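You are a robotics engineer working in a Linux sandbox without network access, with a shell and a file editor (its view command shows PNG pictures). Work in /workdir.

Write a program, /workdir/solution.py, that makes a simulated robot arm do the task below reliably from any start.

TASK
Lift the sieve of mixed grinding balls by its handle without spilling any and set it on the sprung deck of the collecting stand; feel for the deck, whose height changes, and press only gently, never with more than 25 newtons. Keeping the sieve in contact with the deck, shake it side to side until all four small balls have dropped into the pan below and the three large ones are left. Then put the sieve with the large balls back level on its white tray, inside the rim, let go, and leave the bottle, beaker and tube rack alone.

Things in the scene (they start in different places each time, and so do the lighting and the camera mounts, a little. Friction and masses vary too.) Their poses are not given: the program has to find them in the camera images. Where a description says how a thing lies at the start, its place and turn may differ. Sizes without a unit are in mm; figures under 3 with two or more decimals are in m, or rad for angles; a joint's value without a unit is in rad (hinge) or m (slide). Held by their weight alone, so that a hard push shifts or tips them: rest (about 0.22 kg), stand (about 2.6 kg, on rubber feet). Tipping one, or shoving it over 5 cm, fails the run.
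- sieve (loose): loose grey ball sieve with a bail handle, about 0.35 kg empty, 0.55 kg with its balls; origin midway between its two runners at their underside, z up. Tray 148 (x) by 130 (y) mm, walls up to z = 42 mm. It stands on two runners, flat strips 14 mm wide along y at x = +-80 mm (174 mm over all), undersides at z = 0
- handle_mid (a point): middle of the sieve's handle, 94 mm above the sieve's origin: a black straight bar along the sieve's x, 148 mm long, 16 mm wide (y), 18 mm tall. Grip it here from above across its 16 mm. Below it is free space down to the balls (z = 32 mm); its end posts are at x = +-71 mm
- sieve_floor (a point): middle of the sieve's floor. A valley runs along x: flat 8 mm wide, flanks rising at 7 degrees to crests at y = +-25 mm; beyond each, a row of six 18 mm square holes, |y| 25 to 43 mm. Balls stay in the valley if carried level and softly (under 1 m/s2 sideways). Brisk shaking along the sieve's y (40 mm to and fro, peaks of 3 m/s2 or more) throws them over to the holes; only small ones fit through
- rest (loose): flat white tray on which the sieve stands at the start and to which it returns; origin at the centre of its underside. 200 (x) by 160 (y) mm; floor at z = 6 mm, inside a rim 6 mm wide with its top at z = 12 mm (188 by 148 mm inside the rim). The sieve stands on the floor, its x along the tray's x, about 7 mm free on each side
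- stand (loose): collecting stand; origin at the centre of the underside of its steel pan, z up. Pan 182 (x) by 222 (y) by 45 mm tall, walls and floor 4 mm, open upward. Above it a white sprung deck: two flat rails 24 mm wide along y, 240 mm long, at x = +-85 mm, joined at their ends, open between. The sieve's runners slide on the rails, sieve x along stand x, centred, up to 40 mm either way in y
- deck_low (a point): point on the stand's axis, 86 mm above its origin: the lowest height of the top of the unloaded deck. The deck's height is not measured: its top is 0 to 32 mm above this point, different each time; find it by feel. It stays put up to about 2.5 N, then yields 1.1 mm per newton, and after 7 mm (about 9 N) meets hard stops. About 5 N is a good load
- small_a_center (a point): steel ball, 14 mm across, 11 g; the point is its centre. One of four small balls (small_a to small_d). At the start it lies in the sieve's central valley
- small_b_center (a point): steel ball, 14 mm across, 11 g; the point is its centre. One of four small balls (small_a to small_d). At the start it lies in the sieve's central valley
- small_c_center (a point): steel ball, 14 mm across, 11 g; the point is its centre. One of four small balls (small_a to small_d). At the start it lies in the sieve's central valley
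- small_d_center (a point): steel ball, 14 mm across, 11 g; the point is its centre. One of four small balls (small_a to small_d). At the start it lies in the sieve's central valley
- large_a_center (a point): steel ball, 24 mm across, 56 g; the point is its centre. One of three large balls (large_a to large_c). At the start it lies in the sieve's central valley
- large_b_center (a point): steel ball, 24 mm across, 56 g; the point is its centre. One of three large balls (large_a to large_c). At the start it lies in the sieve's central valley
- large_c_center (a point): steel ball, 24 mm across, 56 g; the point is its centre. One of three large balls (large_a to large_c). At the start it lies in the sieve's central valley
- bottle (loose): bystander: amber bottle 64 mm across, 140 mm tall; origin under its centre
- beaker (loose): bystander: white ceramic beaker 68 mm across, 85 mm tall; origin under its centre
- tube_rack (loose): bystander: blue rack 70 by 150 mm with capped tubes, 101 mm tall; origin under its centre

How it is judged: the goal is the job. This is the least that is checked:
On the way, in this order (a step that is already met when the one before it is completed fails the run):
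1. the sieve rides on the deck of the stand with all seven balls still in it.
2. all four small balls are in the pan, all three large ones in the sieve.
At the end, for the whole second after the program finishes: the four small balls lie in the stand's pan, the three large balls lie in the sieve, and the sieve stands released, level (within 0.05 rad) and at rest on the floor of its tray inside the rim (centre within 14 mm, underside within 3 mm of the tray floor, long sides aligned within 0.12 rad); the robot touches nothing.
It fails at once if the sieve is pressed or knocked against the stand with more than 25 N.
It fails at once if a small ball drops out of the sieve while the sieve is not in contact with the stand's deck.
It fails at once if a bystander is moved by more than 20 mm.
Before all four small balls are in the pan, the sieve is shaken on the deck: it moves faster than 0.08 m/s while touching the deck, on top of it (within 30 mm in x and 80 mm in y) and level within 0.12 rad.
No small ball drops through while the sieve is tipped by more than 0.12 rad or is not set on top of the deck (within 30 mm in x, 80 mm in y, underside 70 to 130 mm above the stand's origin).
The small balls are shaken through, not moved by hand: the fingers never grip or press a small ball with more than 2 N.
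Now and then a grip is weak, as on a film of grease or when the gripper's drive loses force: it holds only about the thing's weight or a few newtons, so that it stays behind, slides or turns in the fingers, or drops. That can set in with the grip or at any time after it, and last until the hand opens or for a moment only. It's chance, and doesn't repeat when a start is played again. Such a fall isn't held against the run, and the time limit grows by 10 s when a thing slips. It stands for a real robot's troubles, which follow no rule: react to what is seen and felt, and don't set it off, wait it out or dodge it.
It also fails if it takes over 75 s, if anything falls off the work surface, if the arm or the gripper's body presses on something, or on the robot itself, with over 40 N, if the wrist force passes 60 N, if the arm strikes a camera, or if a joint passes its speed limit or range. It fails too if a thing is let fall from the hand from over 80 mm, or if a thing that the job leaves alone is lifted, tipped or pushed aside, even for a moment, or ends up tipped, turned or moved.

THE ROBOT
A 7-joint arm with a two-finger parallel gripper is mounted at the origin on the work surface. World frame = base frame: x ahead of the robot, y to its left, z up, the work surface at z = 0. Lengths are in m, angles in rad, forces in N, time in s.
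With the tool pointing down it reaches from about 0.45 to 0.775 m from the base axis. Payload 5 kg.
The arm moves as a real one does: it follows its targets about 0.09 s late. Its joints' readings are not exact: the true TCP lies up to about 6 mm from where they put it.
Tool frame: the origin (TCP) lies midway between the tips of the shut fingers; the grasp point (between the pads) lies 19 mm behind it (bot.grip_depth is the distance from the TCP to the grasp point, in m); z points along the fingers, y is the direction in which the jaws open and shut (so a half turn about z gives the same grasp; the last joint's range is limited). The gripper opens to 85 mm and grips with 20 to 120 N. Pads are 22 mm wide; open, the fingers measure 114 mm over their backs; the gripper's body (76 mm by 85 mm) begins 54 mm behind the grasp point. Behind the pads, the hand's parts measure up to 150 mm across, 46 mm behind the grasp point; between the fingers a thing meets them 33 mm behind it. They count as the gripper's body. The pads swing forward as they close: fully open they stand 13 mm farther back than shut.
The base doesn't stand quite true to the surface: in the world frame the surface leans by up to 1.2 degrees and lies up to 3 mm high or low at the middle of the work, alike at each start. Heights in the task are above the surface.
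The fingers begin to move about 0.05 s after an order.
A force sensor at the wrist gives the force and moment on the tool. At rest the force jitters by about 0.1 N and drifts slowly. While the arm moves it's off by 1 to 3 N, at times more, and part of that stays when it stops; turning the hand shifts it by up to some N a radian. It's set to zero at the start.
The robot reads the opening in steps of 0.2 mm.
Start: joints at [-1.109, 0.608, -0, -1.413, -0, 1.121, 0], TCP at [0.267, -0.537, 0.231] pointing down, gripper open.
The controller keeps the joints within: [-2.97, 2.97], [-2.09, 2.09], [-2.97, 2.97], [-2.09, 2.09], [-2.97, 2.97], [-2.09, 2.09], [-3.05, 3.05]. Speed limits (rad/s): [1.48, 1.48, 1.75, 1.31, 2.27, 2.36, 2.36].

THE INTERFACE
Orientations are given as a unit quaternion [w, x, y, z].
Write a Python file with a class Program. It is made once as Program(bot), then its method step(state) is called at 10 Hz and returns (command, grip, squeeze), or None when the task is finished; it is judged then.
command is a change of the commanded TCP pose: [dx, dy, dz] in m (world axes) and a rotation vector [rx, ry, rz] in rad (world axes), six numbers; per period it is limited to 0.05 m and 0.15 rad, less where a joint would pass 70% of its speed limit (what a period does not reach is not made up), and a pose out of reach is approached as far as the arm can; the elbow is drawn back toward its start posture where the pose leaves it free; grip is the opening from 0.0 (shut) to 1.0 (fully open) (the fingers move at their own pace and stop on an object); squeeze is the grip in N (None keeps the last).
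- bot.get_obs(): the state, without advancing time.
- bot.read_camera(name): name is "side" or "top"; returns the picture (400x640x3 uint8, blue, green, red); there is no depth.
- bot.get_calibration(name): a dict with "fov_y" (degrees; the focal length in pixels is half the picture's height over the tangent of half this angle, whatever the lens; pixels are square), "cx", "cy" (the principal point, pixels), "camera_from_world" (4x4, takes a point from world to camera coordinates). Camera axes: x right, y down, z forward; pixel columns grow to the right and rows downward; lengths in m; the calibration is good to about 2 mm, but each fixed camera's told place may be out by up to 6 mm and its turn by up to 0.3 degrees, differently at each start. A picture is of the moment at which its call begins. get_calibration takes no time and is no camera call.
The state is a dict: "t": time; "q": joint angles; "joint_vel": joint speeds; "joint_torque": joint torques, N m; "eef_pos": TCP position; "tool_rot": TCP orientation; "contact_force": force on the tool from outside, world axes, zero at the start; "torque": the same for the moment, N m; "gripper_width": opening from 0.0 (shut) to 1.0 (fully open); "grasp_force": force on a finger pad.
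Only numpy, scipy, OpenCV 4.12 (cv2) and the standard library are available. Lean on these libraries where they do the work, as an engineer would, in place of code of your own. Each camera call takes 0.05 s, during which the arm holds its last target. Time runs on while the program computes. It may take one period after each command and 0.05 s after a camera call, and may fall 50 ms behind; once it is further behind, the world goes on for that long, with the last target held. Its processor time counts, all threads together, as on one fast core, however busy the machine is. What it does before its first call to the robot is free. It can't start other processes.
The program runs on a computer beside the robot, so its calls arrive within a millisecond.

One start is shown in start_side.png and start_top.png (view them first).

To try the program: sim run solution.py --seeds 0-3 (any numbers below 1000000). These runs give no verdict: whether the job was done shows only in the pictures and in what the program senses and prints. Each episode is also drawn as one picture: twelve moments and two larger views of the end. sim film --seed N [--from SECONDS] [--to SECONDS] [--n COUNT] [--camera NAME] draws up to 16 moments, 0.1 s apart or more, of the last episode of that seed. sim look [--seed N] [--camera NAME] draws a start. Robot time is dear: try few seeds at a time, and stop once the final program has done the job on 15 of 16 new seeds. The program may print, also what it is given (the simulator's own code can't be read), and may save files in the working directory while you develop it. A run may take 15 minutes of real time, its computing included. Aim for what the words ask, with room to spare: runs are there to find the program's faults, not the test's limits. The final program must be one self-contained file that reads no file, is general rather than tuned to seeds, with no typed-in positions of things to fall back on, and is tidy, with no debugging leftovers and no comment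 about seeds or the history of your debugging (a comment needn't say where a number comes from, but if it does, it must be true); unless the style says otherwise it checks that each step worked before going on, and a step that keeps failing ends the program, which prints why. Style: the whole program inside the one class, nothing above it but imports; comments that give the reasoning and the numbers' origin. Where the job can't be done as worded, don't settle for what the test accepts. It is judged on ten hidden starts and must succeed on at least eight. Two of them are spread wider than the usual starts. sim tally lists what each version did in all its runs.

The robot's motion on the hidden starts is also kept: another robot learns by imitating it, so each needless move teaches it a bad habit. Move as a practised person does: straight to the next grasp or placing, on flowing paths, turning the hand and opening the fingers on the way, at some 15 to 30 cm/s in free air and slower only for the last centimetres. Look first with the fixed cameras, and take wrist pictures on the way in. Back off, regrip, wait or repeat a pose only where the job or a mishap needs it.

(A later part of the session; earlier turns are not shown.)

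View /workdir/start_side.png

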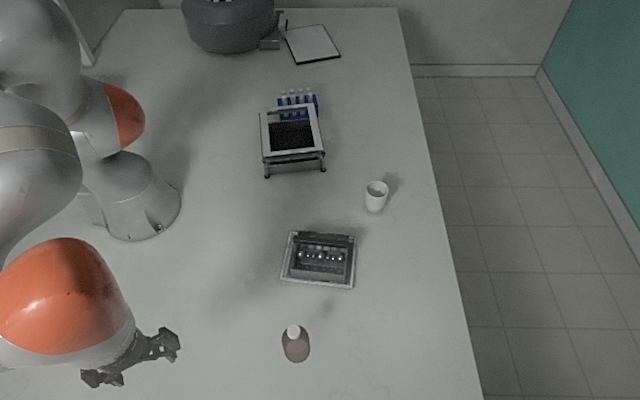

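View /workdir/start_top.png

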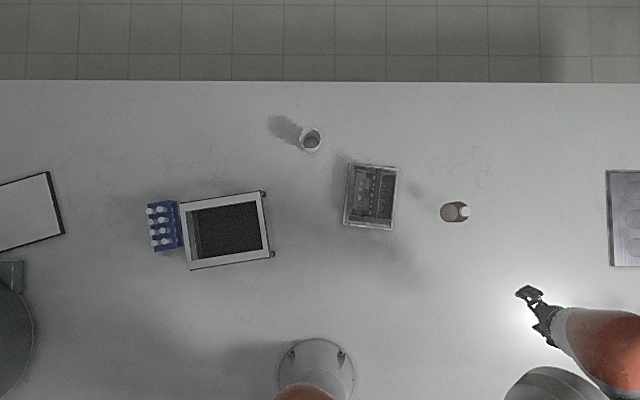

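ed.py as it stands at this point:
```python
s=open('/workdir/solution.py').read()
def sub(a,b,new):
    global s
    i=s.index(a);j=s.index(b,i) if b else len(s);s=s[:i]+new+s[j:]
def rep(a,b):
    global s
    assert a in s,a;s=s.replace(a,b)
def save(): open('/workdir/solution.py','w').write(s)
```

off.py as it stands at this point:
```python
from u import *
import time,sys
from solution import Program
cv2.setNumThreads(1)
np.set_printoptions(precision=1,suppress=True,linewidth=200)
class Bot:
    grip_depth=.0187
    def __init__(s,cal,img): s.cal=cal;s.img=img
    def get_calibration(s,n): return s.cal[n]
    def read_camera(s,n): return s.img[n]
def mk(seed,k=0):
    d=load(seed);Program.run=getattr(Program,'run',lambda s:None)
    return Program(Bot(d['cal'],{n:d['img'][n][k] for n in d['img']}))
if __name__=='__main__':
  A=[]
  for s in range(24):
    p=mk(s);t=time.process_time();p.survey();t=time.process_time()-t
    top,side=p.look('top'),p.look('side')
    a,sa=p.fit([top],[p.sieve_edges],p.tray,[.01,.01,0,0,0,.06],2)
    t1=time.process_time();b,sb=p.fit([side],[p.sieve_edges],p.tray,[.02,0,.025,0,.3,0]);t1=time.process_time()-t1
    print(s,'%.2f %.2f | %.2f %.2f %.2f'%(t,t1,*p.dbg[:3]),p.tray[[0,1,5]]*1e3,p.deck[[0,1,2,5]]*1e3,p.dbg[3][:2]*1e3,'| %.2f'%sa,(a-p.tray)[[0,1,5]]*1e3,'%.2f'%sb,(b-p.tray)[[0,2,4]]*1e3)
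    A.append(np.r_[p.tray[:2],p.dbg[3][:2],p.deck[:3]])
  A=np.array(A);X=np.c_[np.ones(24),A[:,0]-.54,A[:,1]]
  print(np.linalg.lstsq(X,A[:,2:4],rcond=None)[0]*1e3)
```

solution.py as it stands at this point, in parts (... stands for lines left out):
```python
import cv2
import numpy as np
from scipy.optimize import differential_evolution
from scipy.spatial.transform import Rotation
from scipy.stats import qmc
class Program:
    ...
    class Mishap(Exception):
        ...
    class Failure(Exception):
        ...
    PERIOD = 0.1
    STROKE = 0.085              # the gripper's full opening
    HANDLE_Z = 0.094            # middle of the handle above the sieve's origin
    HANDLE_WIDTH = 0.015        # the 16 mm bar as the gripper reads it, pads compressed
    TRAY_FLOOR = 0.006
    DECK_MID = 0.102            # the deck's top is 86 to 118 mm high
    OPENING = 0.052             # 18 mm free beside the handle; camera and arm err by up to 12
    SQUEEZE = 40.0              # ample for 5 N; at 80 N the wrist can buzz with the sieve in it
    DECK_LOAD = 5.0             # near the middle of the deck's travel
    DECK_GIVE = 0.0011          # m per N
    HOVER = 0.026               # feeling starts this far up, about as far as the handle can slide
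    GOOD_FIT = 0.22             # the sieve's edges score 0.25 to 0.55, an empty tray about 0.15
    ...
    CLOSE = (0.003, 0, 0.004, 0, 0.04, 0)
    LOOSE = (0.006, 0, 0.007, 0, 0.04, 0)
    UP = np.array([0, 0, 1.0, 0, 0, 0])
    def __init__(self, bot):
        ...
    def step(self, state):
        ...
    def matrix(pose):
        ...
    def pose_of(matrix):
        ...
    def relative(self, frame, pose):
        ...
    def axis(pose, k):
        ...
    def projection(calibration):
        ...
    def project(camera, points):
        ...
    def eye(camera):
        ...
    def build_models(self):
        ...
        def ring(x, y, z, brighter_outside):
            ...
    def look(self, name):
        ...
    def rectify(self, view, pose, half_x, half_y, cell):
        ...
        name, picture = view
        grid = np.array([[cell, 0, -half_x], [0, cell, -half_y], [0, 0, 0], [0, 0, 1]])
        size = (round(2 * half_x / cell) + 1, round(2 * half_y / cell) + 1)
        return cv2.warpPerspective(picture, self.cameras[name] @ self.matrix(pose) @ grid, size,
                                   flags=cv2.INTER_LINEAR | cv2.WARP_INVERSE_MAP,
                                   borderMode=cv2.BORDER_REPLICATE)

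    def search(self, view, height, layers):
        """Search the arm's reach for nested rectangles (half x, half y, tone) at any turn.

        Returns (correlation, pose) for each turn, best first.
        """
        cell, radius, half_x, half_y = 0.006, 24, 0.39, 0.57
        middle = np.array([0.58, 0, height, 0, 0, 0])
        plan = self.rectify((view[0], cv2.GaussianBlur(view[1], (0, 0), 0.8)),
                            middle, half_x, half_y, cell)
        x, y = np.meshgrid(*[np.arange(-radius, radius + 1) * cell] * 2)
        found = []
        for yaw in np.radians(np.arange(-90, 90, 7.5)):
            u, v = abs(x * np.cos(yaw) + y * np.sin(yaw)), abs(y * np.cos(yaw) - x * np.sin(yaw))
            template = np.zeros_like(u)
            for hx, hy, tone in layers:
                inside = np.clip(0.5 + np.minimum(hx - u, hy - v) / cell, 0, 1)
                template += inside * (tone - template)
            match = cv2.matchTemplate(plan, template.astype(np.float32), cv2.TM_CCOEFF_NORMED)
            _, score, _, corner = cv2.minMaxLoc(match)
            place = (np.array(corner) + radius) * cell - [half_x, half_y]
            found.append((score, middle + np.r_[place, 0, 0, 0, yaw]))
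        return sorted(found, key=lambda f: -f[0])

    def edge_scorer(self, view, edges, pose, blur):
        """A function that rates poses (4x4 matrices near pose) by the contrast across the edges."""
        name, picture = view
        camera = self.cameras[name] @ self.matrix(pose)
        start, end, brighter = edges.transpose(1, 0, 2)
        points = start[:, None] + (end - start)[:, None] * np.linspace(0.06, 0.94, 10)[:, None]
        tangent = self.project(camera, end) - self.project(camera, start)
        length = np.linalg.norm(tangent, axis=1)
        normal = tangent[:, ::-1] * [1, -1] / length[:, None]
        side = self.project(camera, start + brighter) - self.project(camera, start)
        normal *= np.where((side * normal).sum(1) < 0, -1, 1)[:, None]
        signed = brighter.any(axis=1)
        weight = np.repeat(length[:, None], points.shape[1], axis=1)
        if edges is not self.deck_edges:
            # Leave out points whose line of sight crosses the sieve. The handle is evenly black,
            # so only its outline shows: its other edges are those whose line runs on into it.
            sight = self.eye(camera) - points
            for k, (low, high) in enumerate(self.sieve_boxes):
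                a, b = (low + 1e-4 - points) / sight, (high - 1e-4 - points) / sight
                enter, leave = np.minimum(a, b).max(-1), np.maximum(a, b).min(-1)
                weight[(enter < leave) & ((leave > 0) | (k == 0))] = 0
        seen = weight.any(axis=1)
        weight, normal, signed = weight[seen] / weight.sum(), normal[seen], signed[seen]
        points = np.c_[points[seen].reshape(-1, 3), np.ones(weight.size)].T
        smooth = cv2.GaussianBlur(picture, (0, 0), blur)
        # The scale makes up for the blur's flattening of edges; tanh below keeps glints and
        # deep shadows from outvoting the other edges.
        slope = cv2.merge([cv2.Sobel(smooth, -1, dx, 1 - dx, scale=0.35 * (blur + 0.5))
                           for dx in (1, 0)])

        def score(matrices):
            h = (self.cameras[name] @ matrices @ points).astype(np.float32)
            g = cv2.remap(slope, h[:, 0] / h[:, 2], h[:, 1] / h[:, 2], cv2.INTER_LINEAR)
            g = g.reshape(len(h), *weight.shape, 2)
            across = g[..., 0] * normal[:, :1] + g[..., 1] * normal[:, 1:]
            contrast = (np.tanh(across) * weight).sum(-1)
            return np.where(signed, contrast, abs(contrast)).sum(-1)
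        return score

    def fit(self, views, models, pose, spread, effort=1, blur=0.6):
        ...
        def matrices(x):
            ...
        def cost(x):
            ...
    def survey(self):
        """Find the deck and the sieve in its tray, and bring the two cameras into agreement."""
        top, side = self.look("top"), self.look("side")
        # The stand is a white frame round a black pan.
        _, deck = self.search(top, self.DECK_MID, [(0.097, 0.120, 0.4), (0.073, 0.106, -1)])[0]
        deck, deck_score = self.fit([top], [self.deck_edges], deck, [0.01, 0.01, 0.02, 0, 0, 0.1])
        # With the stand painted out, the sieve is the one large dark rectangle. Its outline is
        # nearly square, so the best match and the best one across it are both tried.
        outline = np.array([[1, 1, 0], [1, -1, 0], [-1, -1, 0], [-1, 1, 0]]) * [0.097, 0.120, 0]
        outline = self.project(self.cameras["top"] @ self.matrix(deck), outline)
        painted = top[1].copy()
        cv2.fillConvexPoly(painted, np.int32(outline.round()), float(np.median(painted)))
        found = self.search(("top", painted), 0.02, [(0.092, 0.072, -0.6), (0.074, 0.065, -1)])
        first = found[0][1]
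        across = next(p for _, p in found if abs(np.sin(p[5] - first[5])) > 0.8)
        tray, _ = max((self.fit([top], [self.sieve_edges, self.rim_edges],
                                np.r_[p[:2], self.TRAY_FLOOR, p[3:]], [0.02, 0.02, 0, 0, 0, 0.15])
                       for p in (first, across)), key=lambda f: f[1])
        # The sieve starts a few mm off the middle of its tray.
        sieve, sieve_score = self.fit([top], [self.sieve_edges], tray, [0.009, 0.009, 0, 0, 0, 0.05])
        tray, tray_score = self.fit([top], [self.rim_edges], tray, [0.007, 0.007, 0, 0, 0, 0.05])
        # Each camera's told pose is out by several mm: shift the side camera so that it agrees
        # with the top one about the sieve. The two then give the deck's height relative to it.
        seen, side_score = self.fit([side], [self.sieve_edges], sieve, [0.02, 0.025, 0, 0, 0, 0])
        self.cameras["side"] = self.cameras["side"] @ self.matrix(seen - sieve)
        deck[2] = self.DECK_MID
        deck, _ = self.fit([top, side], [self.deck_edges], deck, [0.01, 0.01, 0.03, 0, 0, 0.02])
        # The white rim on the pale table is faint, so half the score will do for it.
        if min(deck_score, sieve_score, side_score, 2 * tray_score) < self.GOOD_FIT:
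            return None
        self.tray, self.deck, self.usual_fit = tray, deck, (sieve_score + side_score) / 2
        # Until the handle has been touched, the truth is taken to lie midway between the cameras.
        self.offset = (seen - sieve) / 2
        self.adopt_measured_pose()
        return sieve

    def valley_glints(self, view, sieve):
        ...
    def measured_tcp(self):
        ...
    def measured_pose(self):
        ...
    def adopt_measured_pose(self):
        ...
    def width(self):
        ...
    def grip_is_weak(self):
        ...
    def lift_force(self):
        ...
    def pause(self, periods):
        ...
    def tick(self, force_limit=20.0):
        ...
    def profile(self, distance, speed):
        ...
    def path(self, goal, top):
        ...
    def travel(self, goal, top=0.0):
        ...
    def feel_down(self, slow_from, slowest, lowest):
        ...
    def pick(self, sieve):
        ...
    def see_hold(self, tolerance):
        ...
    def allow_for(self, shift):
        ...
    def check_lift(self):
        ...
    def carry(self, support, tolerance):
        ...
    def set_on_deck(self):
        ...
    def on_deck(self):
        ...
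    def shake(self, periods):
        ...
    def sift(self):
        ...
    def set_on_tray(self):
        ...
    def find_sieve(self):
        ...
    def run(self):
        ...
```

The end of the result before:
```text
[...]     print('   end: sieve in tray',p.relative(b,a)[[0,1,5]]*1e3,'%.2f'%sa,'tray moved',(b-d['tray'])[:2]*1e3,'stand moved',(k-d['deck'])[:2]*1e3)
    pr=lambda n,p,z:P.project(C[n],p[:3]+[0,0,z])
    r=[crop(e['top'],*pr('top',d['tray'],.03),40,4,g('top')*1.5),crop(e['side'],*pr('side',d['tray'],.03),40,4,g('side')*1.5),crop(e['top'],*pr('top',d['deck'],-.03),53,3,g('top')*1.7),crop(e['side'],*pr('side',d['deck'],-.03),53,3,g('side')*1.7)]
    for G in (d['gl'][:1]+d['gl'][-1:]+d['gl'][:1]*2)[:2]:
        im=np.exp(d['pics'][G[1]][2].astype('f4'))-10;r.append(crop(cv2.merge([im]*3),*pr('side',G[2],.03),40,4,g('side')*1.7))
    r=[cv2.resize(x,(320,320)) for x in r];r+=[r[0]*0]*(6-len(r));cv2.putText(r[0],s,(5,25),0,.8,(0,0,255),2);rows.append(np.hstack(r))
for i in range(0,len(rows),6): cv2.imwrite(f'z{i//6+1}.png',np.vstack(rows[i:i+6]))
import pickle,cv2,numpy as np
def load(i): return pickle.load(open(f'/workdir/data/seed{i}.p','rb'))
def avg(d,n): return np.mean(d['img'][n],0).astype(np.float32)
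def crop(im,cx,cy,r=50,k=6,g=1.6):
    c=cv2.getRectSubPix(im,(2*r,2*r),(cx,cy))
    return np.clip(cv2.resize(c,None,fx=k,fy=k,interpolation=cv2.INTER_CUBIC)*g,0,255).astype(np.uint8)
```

```bash
cd /workdir && cp solution.py sol_prev.py && cat > e1.py <<'E'
from ed import *
import ed
ed.rep('''    def search(self, view, height, layers):
        """Search the arm's reach for nested rectangles (half x, half y, tone) at any turn.

        Returns (correlation, pose) for each turn, best first.
        """
''','''    def search(self, view, height, layers, places):
        """Search the arm's reach for nested rectangles (half x, half y, tone) at any turn.

        Shadows and other things can match nearly as well, so several places are returned for the
        edge fit to choose from, each at its best turn and across it.
        """
''')
ed.sub('''        found = []
        for yaw in np.radians''','''    def edge_scorer''','''        yaws, matches = np.radians(np.arange(-90, 90, 7.5)), []
        for yaw in yaws:
            u, v = abs(x * np.cos(yaw) + y * np.sin(yaw)), abs(y * np.cos(yaw) - x * np.sin(yaw))
            template = np.zeros_like(u)
            for hx, hy, tone in layers:
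                inside = np.clip(0.5 + np.minimum(hx - u, hy - v) / cell, 0, 1)
                template += inside * (tone - template)
            matches.append(cv2.matchTemplate(plan, np.float32(template), cv2.TM_CCOEFF_NORMED))
        matches, found = np.array(matches), []
        for _ in range(places):
            turn, row, column = np.unravel_index(matches.argmax(), matches.shape)
            place = (np.array([column, row]) + radius) * cell - [half_x, half_y]
            for yaw in (yaws[turn], yaws[turn - len(yaws) // 2]):
                found.append(middle + np.r_[place, 0, 0, 0, yaw])
            matches[:, max(row - 10, 0):row + 11, max(column - 10, 0):column + 11] = -1
        return found

    def best_fit(self, views, models, poses, spread):
        return max((self.fit(views, models, pose, spread) for pose in poses), key=lambda f: f[1])

''')
ed.sub('''        _, deck = self.search(top''','''        outline = np.array([[1, 1''','''        found = self.search(top, self.DECK_MID, [(0.097, 0.120, 0.4), (0.073, 0.106, -1)], 2)
        deck, deck_score = self.best_fit([top], [self.deck_edges], found,
                                         [0.01, 0.01, 0.02, 0, 0, 0.1])
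        # With the stand painted out, the sieve is the one large dark rectangle.
''')
ed.sub('''        found = self.search(("top", painted)''','''        # The sieve starts a few''','''        found = self.search(("top", painted), 0.02, [(0.092, 0.072, -0.6), (0.074, 0.065, -1)], 3)
        tray, _ = self.best_fit([top], [self.sieve_edges, self.rim_edges],
                                [np.r_[p[:2], self.TRAY_FLOOR, p[3:]] for p in found],
                                [0.02, 0.02, 0, 0, 0, 0.15])
''')
ed.save()
E
python3 e1.py && cat > chk.py <<'E'
from off import *
import sol_prev,off
for s in range(24):
    d=load(s);p=mk(s);p.state=d['st'];log=[]
    f=p.fit
    def ff(*a): r=f(*a);log.append(r[1]);return r
    p.fit=ff
    t=time.process_time();sv=p.survey();t=time.process_time()-t
    q=sol_prev.Program(Bot(d['cal'],{n:d['img'][n][0] for n in d['img']}));q.state=d['st'];t1=time.process_time();sq=q.survey();t1=time.process_time()-t1
    print(s,'%.2f %.2f'%(t,t1),np.round(np.array(log[:4])*100),np.round(np.array(log[4:10])*100),(sv-sq)[[0,1,5]]*1e3,(p.deck-q.deck)[[0,1,2,5]]*1e3)
E
python3 chk.py
```

```text
0 0.64 0.34 [72. 13. 14. 11.] [31. 18.  7.  7.  9. 15.] [0. 0. 0.] [0. 0. 0. 0.]
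1 0.66 0.36 [63.  6. 12.  9.] [27. 15. 11.  8.  1.  1.] [0. 0. 0.] [0. 0. 0. 0.]
2 0.63 0.31 [70.  8. 16. 15.] [38. 14.  5.  5. 14. 15.] [0. 0. 0.] [0. 0. 0. 0.]
3 0.63 0.29 [73. 10. 20.  5.] [23. 15.  4.  4. 10.  6.] [0. 0. 0.] [0. 0. 0. 0.]
4 0.55 0.28 [67. 15. 22. 10.] [29. 15.  5.  4.  7. 10.] [0. 0. 0.] [0. 0. 0. 0.]
5 0.58 0.29 [78. 19. 16. 11.] [38. 16.  5.  7.  2.  2.] [0. 0. 0.] [0. 0. 0. 0.]
6 0.63 0.29 [68.  3. 15.  6.] [30. 13.  4.  3.  4.  3.] [0. 0. 0.] [0. 0. 0. 0.]
7 0.59 0.32 [73.  6. 12. 12.] [32. 19.  4.  4.  6.  5.] [0. 0. 0.] [0. 0. 0. 0.]
8 0.57 0.27 [69. 17. 14. 11.] [35. 14.  4.  4.  9.  7.] [0. 0. 0.] [0. 0. 0. 0.]
9 0.56 0.29 [72.  9. 14. 12.] [35. 20. 10. 10.  4.  4.] [0. 0. 0.] [0. 0. 0. 0.]
10 0.55 0.33 [68.  8. 11. 10.] [24. 15.  9. 10. 12. 14.] [0. 0. 0.] [0. 0. 0. 0.]
11 0.55 0.27 [69. 26. 15.  9.] [32. 15.  8.  8.  5.  5.] [0. 0. 0.] [0. 0. 0. 0.]
12 0.57 0.28 [66. 11.  2.  6.] [26. 14.  6.  9.  3.  5.] [0. 0. 0.] [0. 0. 0. 0.]
13 0.55 0.27 [72. 12.  8.  6.] [25. 12.  8.  8. 12.  7.] [0. 0. 0.] [0. 0. 0. 0.]
14 0.38 0.21 [80. 20. 15.  9.] [41. 19.  4.  4. 11. 10.] [0. 0. 0.] [0. 0. 0. 0.]
15 0.52 0.26 [63.  7.  9.  5.] [20. 12.  5.  3.  1.  1.] [0. 0. 0.] [0. 0. 0. 0.]
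16 0.67 0.35 [68. 13. 15. 10.] [35. 18. 11. 10.  6.  5.] [0. 0. 0.] [0. 0. 0. 0.]
17 0.76 0.33 [68.  7. 13. 10.] [32. 12.  4.  4.  4.  4.] [0. 0. 0.] [0. 0. 0. 0.]
18 0.61 0.31 [74. 12. 16.  8.] [32. 16.  7. 11. 15.  8.] [0. 0. 0.] [0. 0. 0. 0.]
19 0.70 0.44 [71. 11. 12. 13.] [26. 18.  7.  9.  4.  5.] [0. 0. 0.] [0. 0. 0. 0.]
20 0.63 0.34 [72.  7. 12.  3.] [13. 16.  8.  5. 12.  7.] [-0.1 -0.  -0.5] [ 0.1  0.1 -0.2  1.3]
21 0.63 0.31 [69. 18. 11. 10.] [27. 13.  7.  6.  5.  3.] [0. 0. 0.] [0. 0. 0. 0.]
22 0.55 0.27 [74. 19. 15. 10.] [33. 15.  6.  5. 12.  9.] [0. 0. 0.] [0. 0. 0. 0.]
23 0.54 0.25 [68. 21. 14. 11.] [37. 17. 16. 17.  9.  9.] [0. 0. 0.] [0. 0. 0. 0.]
```

```bash
cd /workdir && cat > chk2.py <<'E'
from off import *
ims=[]
for s in (20,15,3):
    d=load(s);p=mk(s);p.state=d['st'];log=[]
    f=p.fit
    def ff(*a): r=f(*a);log.append((a[2],r));return r
    p.fit=ff
    sv=p.survey()
    for a,(b,c) in log[4:]: print(s,a[[0,1,5]]*1e3,b[[0,1,5]]*1e3,'%.2f'%c)
    top=p.look('top');print(f([top],[p.sieve_edges,p.rim_edges],p.tray,[.005,.005,0,0,0,.05],3)[1])
    c=p.project(p.cameras['top'],sv[:3]+[0,0,.03]);im=crop(d['img']['top'][0],*c,50,6,1.6)
    for e in p.sieve_edges:
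        q=(p.project(p.cameras['top']@p.matrix(sv),e[:2])-c+50)*6
        cv2.line(im,tuple(q[0].astype(int)),tuple(q[1].astype(int)),(0,0,255),1)
    ims.append(im)
cv2.imwrite('z1.png',np.hstack(ims))
E
python3 chk2.py
```

View /workdir/z1.png

```text
20 [  388.   -252.  -1570.8] [  375.4  -264.7 -1555.8] 0.13
20 [ 388. -252.    0.] [ 395.6 -272.    16.3] 0.16
20 [ 538.   426.  1047.2] [ 541.5  401.  1091.7] 0.08
20 [ 538.   426.  -523.6] [ 541.5  435.5 -527. ] 0.05
20 [  700.     12.  -1439.9] [  694.3    21.2 -1345.5] 0.12
20 [700.   12.  130.9] [686.    4.8 173.3] 0.07
20 [ 395.6 -272.    16.3] [ 395.7 -273.4   11.1] 0.24
20 [ 395.6 -272.    16.3] [ 395.4 -274.7   16.8] 0.16
20 [ 395.7 -273.4   11.1] [ 397.8 -267.9   11.1] 0.49
20 [513.4  71.6 242.9] [513.4  72.  241.2] 0.67
0.19598143451527267
15 [ 622.   228.  -261.8] [ 621.2  218.7 -230.3] 0.20
15 [ 622.  228. 1309.] [ 600.2  215.5 1346.2] 0.12
15 [ 496.  -408.   916.3] [ 503.4 -396.5  844.9] 0.05
15 [ 496.  -408.  -654.5] [ 505.4 -395.3 -796.6] 0.03
15 [ 352.   312.  -261.8] [ 354.7  301.1 -387.1] 0.01
15 [ 352.  312. 1309.] [ 367.1  294.8 1186.5] 0.01
15 [ 621.2  218.7 -230.3] [ 624.7  220.2 -227.9] 0.34
15 [ 621.2  218.7 -230.3] [ 619.7  218.1 -232.5] 0.20
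15 [ 624.7  220.2 -227.9] [ 624.5  215.9 -227.9] 0.42
15 [ 606.8 -219.5  -77. ] [ 605.5 -218.1  -76.1] 0.62
0.21462489692269743
3 [ 568. -246.    0.] [ 568.  -243.8   48.4] 0.23
3 [  568.   -246.  -1570.8] [  565.3  -233.2 -1509. ] 0.15
3 [ 772.    54.  1047.2] [ 759.2   70.4 1193.8] 0.04
3 [ 772.    54.  -523.6] [ 752.    56.1 -591. ] 0.04
3 [ 520.  426. 1309.] [ 525.5  414.2 1294.6] 0.10
3 [ 520.   426.  -261.8] [ 518.2  437.3 -171.5] 0.06
3 [ 568.  -243.8   48.4] [ 563.4 -241.    44.3] 0.39
3 [ 568.  -243.8   48.4] [ 569.2 -244.8   29.7] 0.18
3 [ 563.4 -241.    44.3] [ 566.  -237.2   44.3] 0.44
3 [ 455.6  189.8 -173. ] [ 455.5  189.8 -174. ] 0.66
0.23064431908631958
```

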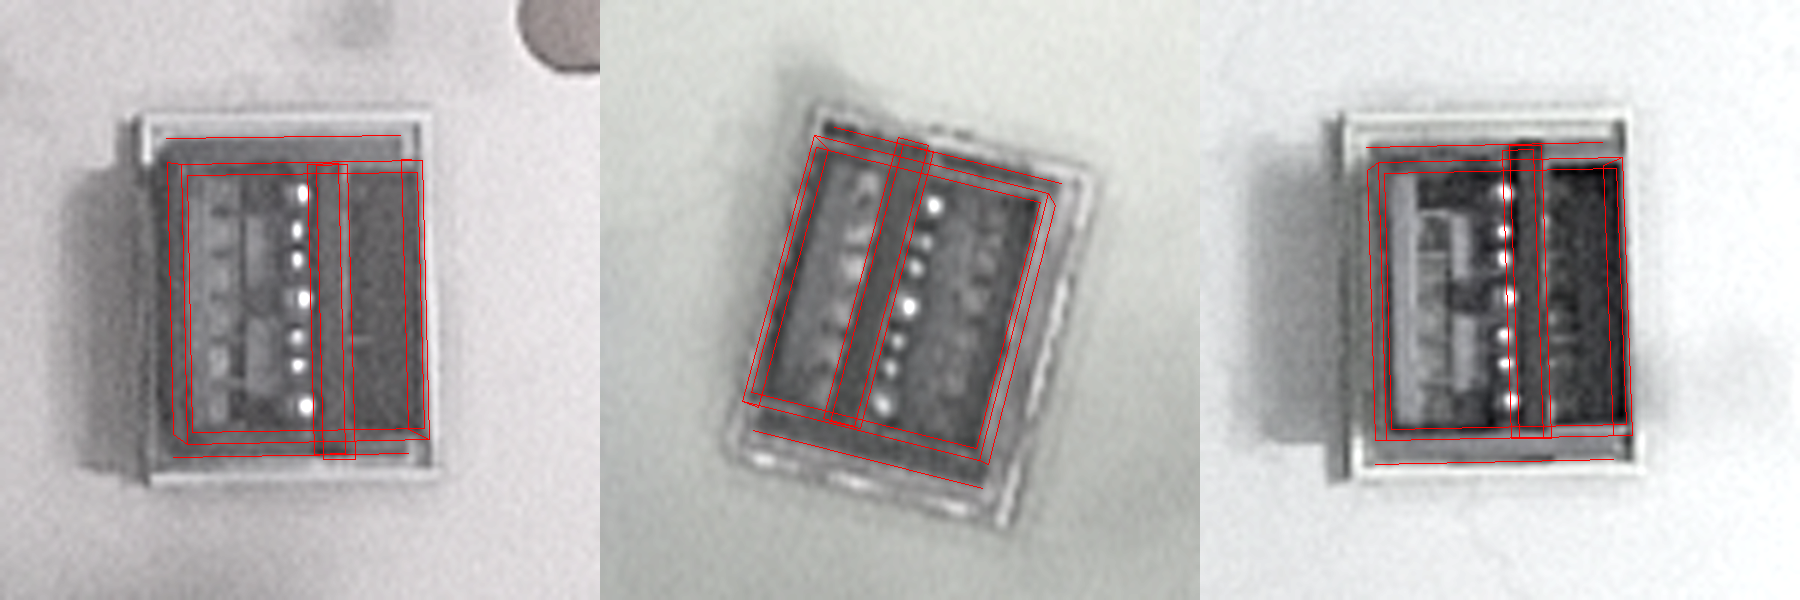

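```bash
cd /workdir && cat > e2.py <<'E'
import ed
ed.rep('''    def best_fit(self, views, models, poses, spread):
        return max((self.fit(views, models, pose, spread) for pose in poses), key=lambda f: f[1])

''','''    def ranked_fits(self, view, models, poses, spread):
        fits = [self.fit([view], models, pose, spread) for pose in poses]
        return sorted(fits, key=lambda f: -f[1])

    def find_on_tray(self, top, side, rough):
        """Refine a rough pose of the sieve: (top score, side score, pose, pose in the side view)."""
        sieve, score = self.fit([top], [self.sieve_edges], rough, [0.014, 0.014, 0, 0, 0, 0.07], 2)
        seen, side_score = self.fit([side], [self.sieve_edges], sieve, [0.02, 0.025, 0, 0, 0, 0])
        return score, side_score, sieve, seen

''')
ed.rep('''        deck, deck_score = self.best_fit([top], [self.deck_edges], found,
                                         [0.01, 0.01, 0.02, 0, 0, 0.1])
''','''        deck, deck_score = self.ranked_fits(top, [self.deck_edges], found,
                                            [0.01, 0.01, 0.02, 0, 0, 0.1])[0]
''')
ed.sub('''        tray, _ = self.best_fit(''','''        self.cameras["side"] = self.cameras["side"] @''','''        # Its shadow can draw that match over 20 mm aside, and its outline is nearly square, so
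        # the side camera helps to decide between the two best fits.
        found = self.ranked_fits(top, [self.sieve_edges, self.rim_edges],
                                 [np.r_[p[:2], self.TRAY_FLOOR, p[3:]] for p in found],
                                 [0.03, 0.03, 0, 0, 0, 0.15])
        sieve_score, side_score, sieve, seen = max(
            (self.find_on_tray(top, side, p) for p, _ in found[:2]), key=lambda f: f[0] + f[1])
        # The sieve starts a few mm off the middle of its tray.
        tray, tray_score = self.fit([top], [self.rim_edges], sieve, [0.008, 0.008, 0, 0, 0, 0.06], 2)
        # Each camera's told pose is out by several mm: shift the side camera so that it agrees
        # with the top one about the sieve. The two then give the deck's height relative to it.
''')
ed.save()
E
python3 e2.py && cat > chk.py <<'E'
from off import *
import sol_prev,off
for s in range(24):
  for k in (0,1):
    d=load(s);p=mk(s,k);p.state=d['st'];log=[]
    f=p.fit
    def ff(*a): r=f(*a);log.append(r[1]);return r
    p.fit=ff
    t=time.process_time();sv=p.survey();t=time.process_time()-t
    q=sol_prev.Program(Bot(d['cal'],{n:d['img'][n][0] for n in d['img']}));q.state=d['st'];t1=time.process_time();sq=q.survey();t1=time.process_time()-t1
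    print(s,'%.2f'%(t),np.round(np.array(log[4:10])*100),np.round(np.array(log[10:])*100),(sv-sq)[[0,1,5]]*1e3,(p.tray-q.tray)[[0,1,5]]*1e3,(p.tray-sv)[[0,1,5]]*1e3)
E
python3 chk.py
```

```text
0 0.79 [31. 18.  8.  9. 14. 15.] [50. 53. 30. 26. 39. 67.] [ 0.1 -0.  -1.1] [-0.   0.1  0.4] [ -4.6  -4.9 -10.2]
0 0.66 [31. 18.  8.  9. 14. 17.] [51. 53. 30. 26. 39. 65.] [ 0.3 -0.1 -4.2] [-0.1  0.1  0.8] [-4.9 -5.  -6.7]
1 0.63 [27. 16. 11. 11.  2.  1.] [41. 38. 28. 15. 24. 56.] [ 0.1 -0.  -2. ] [-0.  -0.  -1.2] [ 4.2 -0.6 12.9]
1 0.77 [27. 16. 11. 11.  2.  2.] [41. 38. 29. 15. 24. 57.] [-0.6 -0.2 -6.8] [0.  0.  0.2] [ 5.  -0.3 19.2]
2 0.74 [38. 17.  5.  5. 13. 19.] [46. 44. 45. 45. 36. 65.] [ 0.1  0.  -2.1] [-0.  -0.1 -1.8] [-1.7 -3.  -4. ]
2 0.78 [39. 17.  5.  5. 13. 15.] [46. 44. 25. 24. 37. 65.] [-0.1  0.   2. ] [-0.1  0.1 -2.2] [-1.5 -2.9 -8.4]
3 0.77 [23. 15.  4.  4. 10.  7.] [39. 44. 31. 23. 18. 66.] [0.1 0.3 0.2] [-0.  -0.   0.6] [  5.7  -4.2 -14.1]
3 0.90 [23. 15.  4.  4. 10.  7.] [40. 44. 32. 23. 19. 67.] [0.1 0.  3.9] [-0.   0.   0.9] [  5.7  -3.8 -17.6]
4 0.77 [29. 15.  5.  4.  7. 11.] [38. 36. 24. 20. 29. 51.] [-0.   0.3  0.2] [-0.  -0.1  1.1] [-1.8 -7.7 -3.4]
4 0.67 [30. 15.  5.  4.  7. 11.] [38. 36. 23. 20. 29. 50.] [0.2 0.  2.1] [-0.2 -0.1  2. ] [-2.1 -7.4 -4.3]
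5 0.84 [38. 18.  5.  7.  2.  3.] [47. 51. 34. 19. 36. 68.] [ 0.  -0.1  5.8] [ 0.2 -0.1  0.9] [-4.9 -0.6 -0.9]
5 0.71 [38. 18.  5.  7.  2.  3.] [47. 51. 34. 19. 36. 67.] [-0.4  0.2 10.7] [ 0.  -0.1  0.9] [-4.7 -1.  -5.9]
6 0.69 [30. 13.  4.  3.  5.  5.] [39. 48. 25. 20. 32. 65.] [0.  0.2 0.9] [0.1 0.  0.2] [ 4.7  0.5 16. ]
6 0.58 [30. 12.  4.  3.  5.  4.] [39. 48. 24. 20. 32. 65.] [ 0.1  0.1 -1.1] [-0. -0. -1.] [ 4.5  0.5 16.8]
7 0.61 [32. 19.  4.  4.  8.  5.] [39. 42. 30. 23. 28. 67.] [-0.2 -0.1  2.9] [0.  0.  0.5] [ 2.4 -1.  10.6]
7 0.77 [32. 18.  4.  4.  8.  5.] [38. 41. 31. 23. 29. 67.] [-0.2 -0.2  3.9] [-0.2 -0.1  0. ] [ 2.1 -1.   9.2]
8 0.70 [35. 15.  4.  4.  9. 10.] [40. 38. 22. 19. 32. 60.] [ 0.1 -0.1  0.3] [0.1 0.1 1.2] [ 1.2 -1.1 11.4]
8 0.61 [36. 15.  4.  4. 12. 13.] [41. 38. 22. 20. 33. 61.] [0.  0.1 3.6] [0.1 0.  0.5] [ 1.3 -1.3  7.4]
9 0.66 [35. 20. 10. 11.  4.  4.] [41. 31. 34. 19. 30. 64.] [ 0.  -0.1 -3.7] [-0.  -0.1  0.1] [-0.3 -1.3 19.1]
9 0.68 [35. 19. 10. 11.  4.  4.] [41. 32. 31. 16. 30. 64.] [ 0.4 -0.  -3.2] [-0.1  0.  -0.1] [-0.8 -1.2 18.3]
10 0.67 [24. 15.  8. 10. 12. 14.] [33. 34. 22. 12. 28. 59.] [-0.1 -0.2 -1.6] [-0. -0. -0.] [ -4.3  -6.1 -12.8]
10 0.66 [24. 15.  9. 10. 12. 13.] [33. 34. 22. 12. 28. 59.] [-0.  -0.3 -1.4] [0.  0.  2.9] [ -4.4  -6.  -10. ]
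11 0.61 [33. 15.  8. 10.  5.  5.] [48. 38. 25. 16. 37. 61.] [ 0.2 -0.  -2.1] [-0.  -0.2 -0. ] [-2.2 -4.   6.1]
11 0.64 [33. 16.  7. 11.  5.  5.] [48. 38. 24. 16. 37. 61.] [-0.1  0.1  1.3] [-0.  -0.2  0.3] [-2.  -4.1  3. ]
12 0.69 [26. 14.  8.  9.  3.  5.] [42. 41. 23. 21. 25. 60.] [0.2 0.2 2.7] [0.1 0.  1.1] [-3.8  4.9  2.8]
12 0.61 [26. 15.  8.  9.  3.  5.] [42. 41. 24. 22. 26. 60.] [0.3 0.2 4.5] [0.1 0.  1.5] [-3.8  4.9  1.3]
13 0.55 [25. 12.  8. 10. 14.  7.] [33. 43. 21. 42. 26. 71.] [-0.6 -0.1  0.6] [0.1 0.2 0.6] [-4.5  2.7 26.5]
13 0.64 [25. 11.  8. 10. 14.  8.] [34. 43. 21. 42. 26. 70.] [-0.4  0.   4.2] [0.1 0.2 3.5] [-4.6  2.6 25.8]
14 0.66 [41. 19.  5.  4.  9. 12.] [50. 41. 35. 16. 39. 76.] [-0.2 -0.  -0.3] [ 0.2 -0.   0.2] [-2.1 -2.  -2.9]
14 0.67 [41. 19.  5.  5.  9. 11.] [50. 41. 35. 16. 39. 75.] [0.4 0.  1.1] [ 0.3  0.  -0.1] [-2.7 -2.  -4.7]
15 0.69 [20. 13.  4.  4.  1.  1.] [34. 42. 20. 20. 20. 62.] [ 0.  -0.1  2.5] [-0.  -0.1  0.1] [-5.  -2.1 -6.9]
15 0.66 [20. 13.  4.  4.  1.  1.] [34. 43. 20. 20. 20. 62.] [0.  0.  0.1] [-0.1 -0.   0.1] [-5.1 -2.1 -4.7]
16 0.63 [35. 18. 11. 12.  6.  6.] [45. 40. 26. 24. 35. 63.] [-0.1 -0.   1.1] [-0.  -0.  -0.9] [-3.8  2.4  6.6]
16 0.67 [35. 18. 11. 12.  5.  6.] [45. 40. 26. 24. 35. 63.] [-0.1  0.1  0.8] [ 0.2 -0.   0. ] [-3.6  2.3  7.8]
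17 0.67 [32. 12.  4.  4.  4.  4.] [43. 43. 25. 25. 35. 67.] [-0.2 -0.1  0.7] [0.1 0.  0.2] [ 5.5 -0.7 15. ]
17 0.67 [32. 11.  4.  4.  4.  4.] [43. 43. 23. 25. 36. 67.] [-0.   0.  -0.6] [ 0.  -0.   0.9] [ 5.3 -0.9 17. ]
18 0.64 [32. 17.  8. 11. 16.  9.] [38. 50. 21. 18. 33. 62.] [ 0.2 -0.  -0.6] [ 0.  -0.  -0.6] [  4.   -1.  -19.5]
18 0.64 [32. 16.  8. 11. 16. 10.] [38. 50. 21. 19. 33. 62.] [ 0.2 -0.  -0.6] [ 0.  -0.  -0.2] [  4.   -1.1 -19.1]
19 0.75 [26. 20.  7.  9.  4.  5.] [36. 47. 33. 20. 31. 63.] [-0.1  1.   6.9] [0.2 1.5 1.9] [-5.2 -7.  16.4]
19 0.58 [26. 20.  7. 10.  4.  5.] [36. 47. 32. 20. 25. 63.] [-0.   1.   9.2] [ 3.1 12.   4.4] [-2.5  3.5 16.6]
20 0.66 [13. 20.  8.  5. 11.  7.] [24. 49. 20. 20. 16. 67.] [ 0.   0.1 -0.6] [-0.1 -0.1  0.9] [-0.3 -1.6  6.2]
20 0.69 [14. 20.  8.  5.  6.  7.] [24. 49. 21. 20. 16. 67.] [-0.1  0.1 -1.5] [-0.1 -0.1 -1.2] [-0.1 -1.6  4.9]
21 0.65 [27. 13.  7.  7.  5.  3.] [33. 44. 18. 18. 26. 54.] [-0.3  0.1  1.3] [-0.3 -0.  -0.4] [ -1.9  -2.  -12.2]
21 0.65 [27. 13.  7.  7.  5.  3.] [33. 44. 18. 16. 25. 53.] [-0.1  0.1  3.3] [-0.2  0.1  1.5] [ -2.   -1.8 -12.2]
22 0.68 [33. 17.  6.  6. 14. 11.] [36. 35. 22. 15. 41. 69.] [-0.1  0.1 -3.6] [-0.2 -0.1 -0.9] [ 1.2 -5.8 15.5]
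22 0.68 [33. 17.  8.  6. 14. 10.] [36. 35. 23. 16. 41. 69.] [-0.3 -0.1 -3.7] [-0.1 -0.  -0.1] [ 1.5 -5.5 16.4]
23 0.63 [37. 17. 16. 19. 10. 12.] [45. 37. 23. 18. 31. 57.] [-0.  0. -1.] [-0.2  0.1 -2.4] [ 1.1 -1.1 11.3]
23 0.65 [37. 17. 15. 18. 10. 12.] [45. 36. 22. 18. 31. 63.] [-0.3 -0.  -2.4] [-0.1  0.1 -1.5] [ 1.4 -1.1 13.6]
```

```bash
cd /workdir && cat > chk3.py <<'E'
from off import *
from scipy.ndimage import maximum_filter
for s in range(24):
    d=load(s);p=mk(s,1);p.state=d['st'];sv=p.survey();top,side=p.look('top'),p.look('side')
    out=[]
    g=np.array([[x,y,0,0,0,w] for w in np.linspace(-.04,.04,9) for x in np.arange(-12,12.1,1)/1e3 for y in np.arange(-14,14.1,1)/1e3]);M=np.array([p.matrix(a) for a in g]) if s==0 else M
    S=[p.edge_scorer(v,p.rim_edges,sv,.6)(p.matrix(sv)@M).reshape(9,25,29).max(0) for v in(top,side)]
    for m in S+[(S[0]+S[1])/2]:
        pk=np.argwhere(m==maximum_filter(m,5));pk=sorted(pk,key=lambda a:-m[tuple(a)])[:2]
        out.append(' '.join('(%d,%d)%.0f'%(a[0]-12,a[1]-14,100*m[tuple(a)]) for a in pk).ljust(26))
    print(s,*out,sep=' | ')
E
python3 chk3.py
```

```text
0 | (-4,-6)39 (-3,9)31         | (-4,-5)22 (-4,8)13         | (-4,-6)30 (-3,9)22        
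1 | (5,-1)24 (5,-14)19         | (5,-2)30 (5,9)23           | (5,-1)27 (5,-14)20        
2 | (-1,-3)37 (-1,14)30        | (-3,-5)23 (9,-5)12         | (-1,-4)29 (-1,14)18       
3 | (6,-4)18 (6,14)13          | (4,-3)27 (-7,-3)22         | (5,-3)22 (-6,-3)15        
4 | (0,-8)29 (0,14)25          | (0,-8)19 (0,7)7            | (0,-8)24 (0,14)14         
5 | (-5,-1)36 (7,-1)29         | (-6,-3)32 (6,-3)25         | (-5,-2)32 (6,-2)26        
6 | (4,1)32 (4,14)25           | (5,0)18 (-6,0)15           | (5,1)24 (-7,0)16          
7 | (2,-1)28 (2,14)19          | (1,-2)26 (1,-14)15         | (2,-1)26 (2,-14)15        
8 | (1,-1)33 (1,14)31          | (1,-3)15 (-8,-3)11         | (1,-2)24 (1,14)16         
9 | (-1,-1)30 (0,-14)16        | (0,-3)27 (0,9)18           | (0,-2)27 (0,-14)17        
10 | (-3,-7)28 (-3,11)21        | (-4,-6)18 (7,-7)11         | (-3,-7)22 (7,-7)15        
11 | (-1,-4)36 (-1,9)29         | (-3,-4)23 (9,-4)14         | (-2,-4)28 (9,-4)20        
12 | (-5,4)25 (7,4)21           | (-5,3)29 (6,3)17           | (-5,4)27 (7,3)19          
13 | (-5,2)26 (6,2)17           | (-6,-2)36 (6,-2)22         | (-5,0)26 (-6,-14)16       
14 | (-3,-1)38 (-3,-14)23       | (-1,-4)35 (-1,8)28         | (-2,-2)33 (-2,-14)19      
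15 | (-4,-3)20 (7,-3)17         | (-6,-4)19 (7,-4)15         | (-5,-3)19 (7,-3)16        
16 | (-4,2)35 (7,2)23           | (-5,2)27 (7,2)17           | (-5,2)30 (7,2)20          
17 | (5,-1)35 (5,14)29          | (4,-2)17 (-6,-2)16         | (5,-1)26 (-7,-1)19        
18 | (4,0)33 (-7,0)18           | (2,-2)37 (2,-14)22         | (3,-1)32 (3,-14)17        
19 | (-3,-10)35 (7,-10)30       | (-4,-6)27 (-4,7)22         | (-4,-8)26 (-4,4)18        
20 | (0,-2)16 (0,14)10          | (1,-4)22 (-7,-4)16         | (0,-3)17 (0,9)8           
21 | (-1,-2)25 (-1,11)22        | (-3,0)19 (9,0)13           | (-2,-2)20 (9,-2)14        
22 | (1,-6)40 (1,7)27           | (0,-4)22 (0,5)18           | (1,-5)31 (0,6)21          
23 | (2,-1)31 (1,14)27          | (-1,-2)17 (12,-2)9         | (1,-1)22 (1,14)12
```

```bash
cd /workdir && cat > e3.py <<'E'
import ed
ed.rep('''        # The sieve starts a few mm off the middle of its tray.
        tray, tray_score = self.fit([top], [self.rim_edges], sieve, [0.008, 0.008, 0, 0, 0, 0.06], 2)
''','')
ed.rep('''        # The white rim on the pale table is faint''','''        # The sieve may start as far off the middle of its tray as the rim allows.
        tray, tray_score = self.fit([top, side], [self.rim_edges], sieve,
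                                    [0.008, 0.011, 0, 0, 0, 0.05], 2)
        # The white rim on the pale table is faint''')
ed.save()
E
python3 e3.py; python3 chk.py | cut -d']' -f2- ; sed -n 255,298p solution.py
```

```text
 [50. 53. 30. 26. 67. 31.] [ 0.1 -0.  -1.1] [-0.4  0.3 -1.9] [ -5.   -4.7 -12.5]
 [51. 53. 30. 26. 65. 31.] [ 0.3 -0.1 -4.2] [-0.   0.1  0.3] [-4.7 -4.9 -7.2]
 [41. 38. 28. 15. 56. 26.] [ 0.1 -0.  -2. ] [ 0.7 -0.   0.7] [ 4.9 -0.6 14.8]
 [41. 38. 29. 15. 57. 27.] [-0.6 -0.2 -6.8] [ 0.4 -0.1 -0.3] [ 5.4 -0.4 18.7]
 [46. 44. 45. 45. 65. 28.] [ 0.1  0.  -2.1] [-0.3 -0.4  2.4] [-2.  -3.4  0.3]
 [46. 44. 25. 24. 65. 29.] [-0.1  0.   2. ] [-0.4 -0.3  2.3] [-1.9 -3.3 -3.9]
 [39. 44. 31. 23. 66. 21.] [0.1 0.3 0.2] [-0.8  1.2 10. ] [ 4.9 -2.9 -4.7]
 [40. 44. 32. 23. 67. 22.] [0.1 0.  3.9] [-0.7  0.9  8. ] [  5.   -2.9 -10.4]
 [38. 36. 24. 20. 51. 24.] [-0.   0.3  0.2] [-0.  -0.2  7.5] [-1.8 -7.8  3. ]
 [38. 36. 23. 20. 50. 24.] [0.2 0.  2.1] [-0.  -0.3  9.1] [-1.9 -7.6  2.7]
 [47. 51. 34. 19. 68. 32.] [ 0.  -0.1  5.8] [-0.5 -1.   3.5] [-5.6 -1.5  1.7]
 [47. 51. 34. 19. 67. 32.] [-0.4  0.2 10.7] [-0.8 -0.5  3.9] [-5.6 -1.4 -2.9]
 [39. 48. 25. 20. 65. 25.] [0.  0.2 0.9] [ 0.1 -0.1 -2.1] [ 4.7  0.3 13.7]
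 [39. 48. 24. 20. 65. 25.] [ 0.1  0.1 -1.1] [ 0.1 -0.2 -2.5] [ 4.6  0.4 15.2]
 [39. 42. 30. 23. 67. 27.] [-0.2 -0.1  2.9] [-0.7 -0.6  0.6] [ 1.6 -1.6 10.7]
 [38. 41. 31. 23. 67. 27.] [-0.2 -0.2  3.9] [-0.8 -0.6  0. ] [ 1.5 -1.5  9.2]
 [40. 38. 22. 19. 60. 23.] [ 0.1 -0.1  0.3] [ 0.2 -0.3  0. ] [ 1.3 -1.4 10.2]
 [41. 38. 22. 20. 61. 24.] [0.  0.1 3.6] [ 0.  -0.2  1.6] [ 1.3 -1.5  8.6]
 [41. 31. 34. 19. 64. 28.] [ 0.  -0.1 -3.7] [ 0.1 -0.5  2. ] [-0.2 -1.7 21. ]
 [41. 32. 31. 16. 64. 28.] [ 0.4 -0.  -3.2] [ 0.5 -0.4 -0. ] [-0.1 -1.7 18.4]
 [33. 34. 22. 12. 59. 22.] [-0.1 -0.2 -1.6] [-0.3 -0.  -0.7] [ -4.6  -6.1 -13.5]
 [33. 34. 22. 12. 59. 23.] [-0.  -0.3 -1.4] [-0.1 -0.   1.9] [ -4.4  -6.  -11. ]
 [48. 38. 25. 16. 61. 29.] [ 0.2 -0.  -2.1] [-0.7 -0.  -1.1] [-2.9 -3.8  5. ]
 [48. 38. 24. 16. 61. 29.] [-0.1  0.1  1.3] [-0.7  0.   0.6] [-2.7 -3.9  3.3]
 [42. 41. 23. 21. 60. 27.] [0.2 0.2 2.7] [-0.3 -0.5  4.7] [-4.2  4.4  6.4]
 [42. 41. 24. 22. 60. 27.] [0.3 0.2 4.5] [-0.3 -0.3  4.8] [-4.3  4.5  4.6]
 [33. 43. 21. 42. 71. 27.] [-0.6 -0.1  0.6] [-0.7 -1.9 -3.9] [-5.2  0.7 22. ]
 [34. 43. 21. 42. 70. 27.] [-0.4  0.   4.2] [-0.7 -1.9 -1.1] [-5.4  0.5 21.2]
 [50. 41. 35. 16. 76. 33.] [-0.2 -0.  -0.3] [ 1.  -0.4 -1. ] [-1.4 -2.4 -4.2]
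 [50. 41. 35. 16. 75. 33.] [0.4 0.  1.1] [ 1.4 -0.3 -0.2] [-1.6 -2.4 -4.8]
 [34. 42. 20. 20. 62. 19.] [ 0.  -0.1  2.5] [-0.6 -0.2  1.9] [-5.6 -2.2 -5.2]
 [34. 43. 20. 20. 62. 19.] [0.  0.  0.1] [-0.7 -0.1  1.2] [-5.7 -2.1 -3.6]
 [45. 40. 26. 24. 63. 30.] [-0.1 -0.   1.1] [-1.1 -0.1  2.7] [-4.9  2.3 10.2]
 [45. 40. 26. 24. 63. 30.] [-0.1  0.1  0.8] [-0.9 -0.   1.6] [-4.6  2.3  9.4]
 [43. 43. 25. 25. 67. 26.] [-0.2 -0.1  0.7] [-0.4 -0.4 -2.8] [ 5.  -1.2 12.1]
 [43. 43. 23. 25. 67. 26.] [-0.   0.  -0.6] [-0.3 -0.5 -3.1] [ 4.9 -1.4 13.1]
 [38. 50. 21. 18. 62. 32.] [ 0.2 -0.  -0.6] [-1.4 -0.5  0. ] [  2.6  -1.6 -18.9]
 [38. 50. 21. 19. 62. 32.] [ 0.2 -0.  -0.6] [-1.4 -0.4  1.2] [  2.6  -1.5 -17.8]
 [36. 47. 33. 20. 63. 27.] [-0.1  1.   6.9] [0.2 1.1 1.6] [-5.2 -7.4 16.1]
 [36. 47. 32. 20. 63. 27.] [-0.   1.   9.2] [0.1 1.  0.3] [-5.5 -7.5 12.5]
 [24. 49. 20. 20. 67. 17.] [ 0.   0.1 -0.6] [ 0.3 -1.8  0.1] [ 0.1 -3.3  5.3]
 [24. 49. 21. 20. 67. 18.] [-0.1  0.1 -1.5] [ 0.3 -1.7 -1.4] [ 0.2 -3.3  4.8]
 [33. 44. 18. 18. 54. 20.] [-0.3  0.1  1.3] [-0.6  0.6  0.9] [ -2.1  -1.3 -10.9]
 [33. 44. 18. 16. 53. 20.] [-0.1  0.1  3.3] [-0.5  0.6  3.6] [ -2.2  -1.3 -10.2]
 [36. 35. 22. 15. 69. 31.] [-0.1  0.1 -3.6] [-0.5  0.2  0.2] [ 0.9 -5.5 16.6]
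 [36. 35. 23. 16. 69. 31.] [-0.3 -0.1 -3.7] [-0.5  0.1 -0.1] [ 1.  -5.4 16.4]
 [45. 37. 23. 18. 57. 23.] [-0.  0. -1.] [-0.4 -0.1  1.4] [ 0.9 -1.3 15.2]
 [45. 36. 22. 18. 63. 22.] [-0.3 -0.  -2.4] [-0.9 -0.3  3.8] [ 0.7 -1.5 18.9]
        scatter = (2 * qmc.Halton(len(free), rng=0).random(400 * effort) - 1) * reach
        scatter[0] = 0
        best = differential_evolution(
            cost, np.c_[-reach, reach], init=scatter[np.argsort(cost(scatter.T))[:30 * effort]],
            maxiter=12 + 6 * effort, tol=0.003, mutation=(0.4, 0.9), recombination=0.9,
            polish=False, vectorized=True, updating="deferred", rng=0)
        return self.pose_of(matrices(best.x[:, None])[0]), -best.fun

    def survey(self):
        """Find the deck and the sieve in its tray, and bring the two cameras into agreement."""
        top, side = self.look("top"), self.look("side")
        # The stand is a white frame round a black pan.
        found = self.search(top, self.DECK_MID, [(0.097, 0.120, 0.4), (0.073, 0.106, -1)], 2)
        deck, deck_score = self.ranked_fits(top, [self.deck_edges], found,
                                            [0.01, 0.01, 0.02, 0, 0, 0.1])[0]
        # With the stand painted out, the sieve is the one large dark rectangle.
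        outline = np.array([[1, 1, 0], [1, -1, 0], [-1, -1, 0], [-1, 1, 0]]) * [0.097, 0.120, 0]
        outline = self.project(self.cameras["top"] @ self.matrix(deck), outline)
        painted = top[1].copy()
        cv2.fillConvexPoly(painted, np.int32(outline.round()), float(np.median(painted)))
        found = self.search(("top", painted), 0.02, [(0.092, 0.072, -0.6), (0.074, 0.065, -1)], 3)
        # Its shadow can draw that match over 20 mm aside, and its outline is nearly square, so
        # the side camera helps to decide between the two best fits.
        found = self.ranked_fits(top, [self.sieve_edges, self.rim_edges],
                                 [np.r_[p[:2], self.TRAY_FLOOR, p[3:]] for p in found],
                                 [0.03, 0.03, 0, 0, 0, 0.15])
        sieve_score, side_score, sieve, seen = max(
            (self.find_on_tray(top, side, p) for p, _ in found[:2]), key=lambda f: f[0] + f[1])
        # Each camera's told pose is out by several mm: shift the side camera so that it agrees
        # with the top one about the sieve. The two then give the deck's height relative to it.
        self.cameras["side"] = self.cameras["side"] @ self.matrix(seen - sieve)
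        deck[2] = self.DECK_MID
        deck, _ = self.fit([top, side], [self.deck_edges], deck, [0.01, 0.01, 0.03, 0, 0, 0.02])
        # The sieve may start as far off the middle of its tray as the rim allows.
        tray, tray_score = self.fit([top, side], [self.rim_edges], sieve,
                                    [0.008, 0.011, 0, 0, 0, 0.05], 2)
        # The white rim on the pale table is faint, so half the score will do for it.
        if min(deck_score, sieve_score, side_score, 2 * tray_score) < self.GOOD_FIT:
            return None
        self.tray, self.deck, self.usual_fit = tray, deck, (sieve_score + side_score) / 2
        # Until the handle has been touched, the truth is taken to lie midway between the cameras.
        self.offset = (seen - sieve) / 2
        self.adopt_measured_pose()
        return sieve
```

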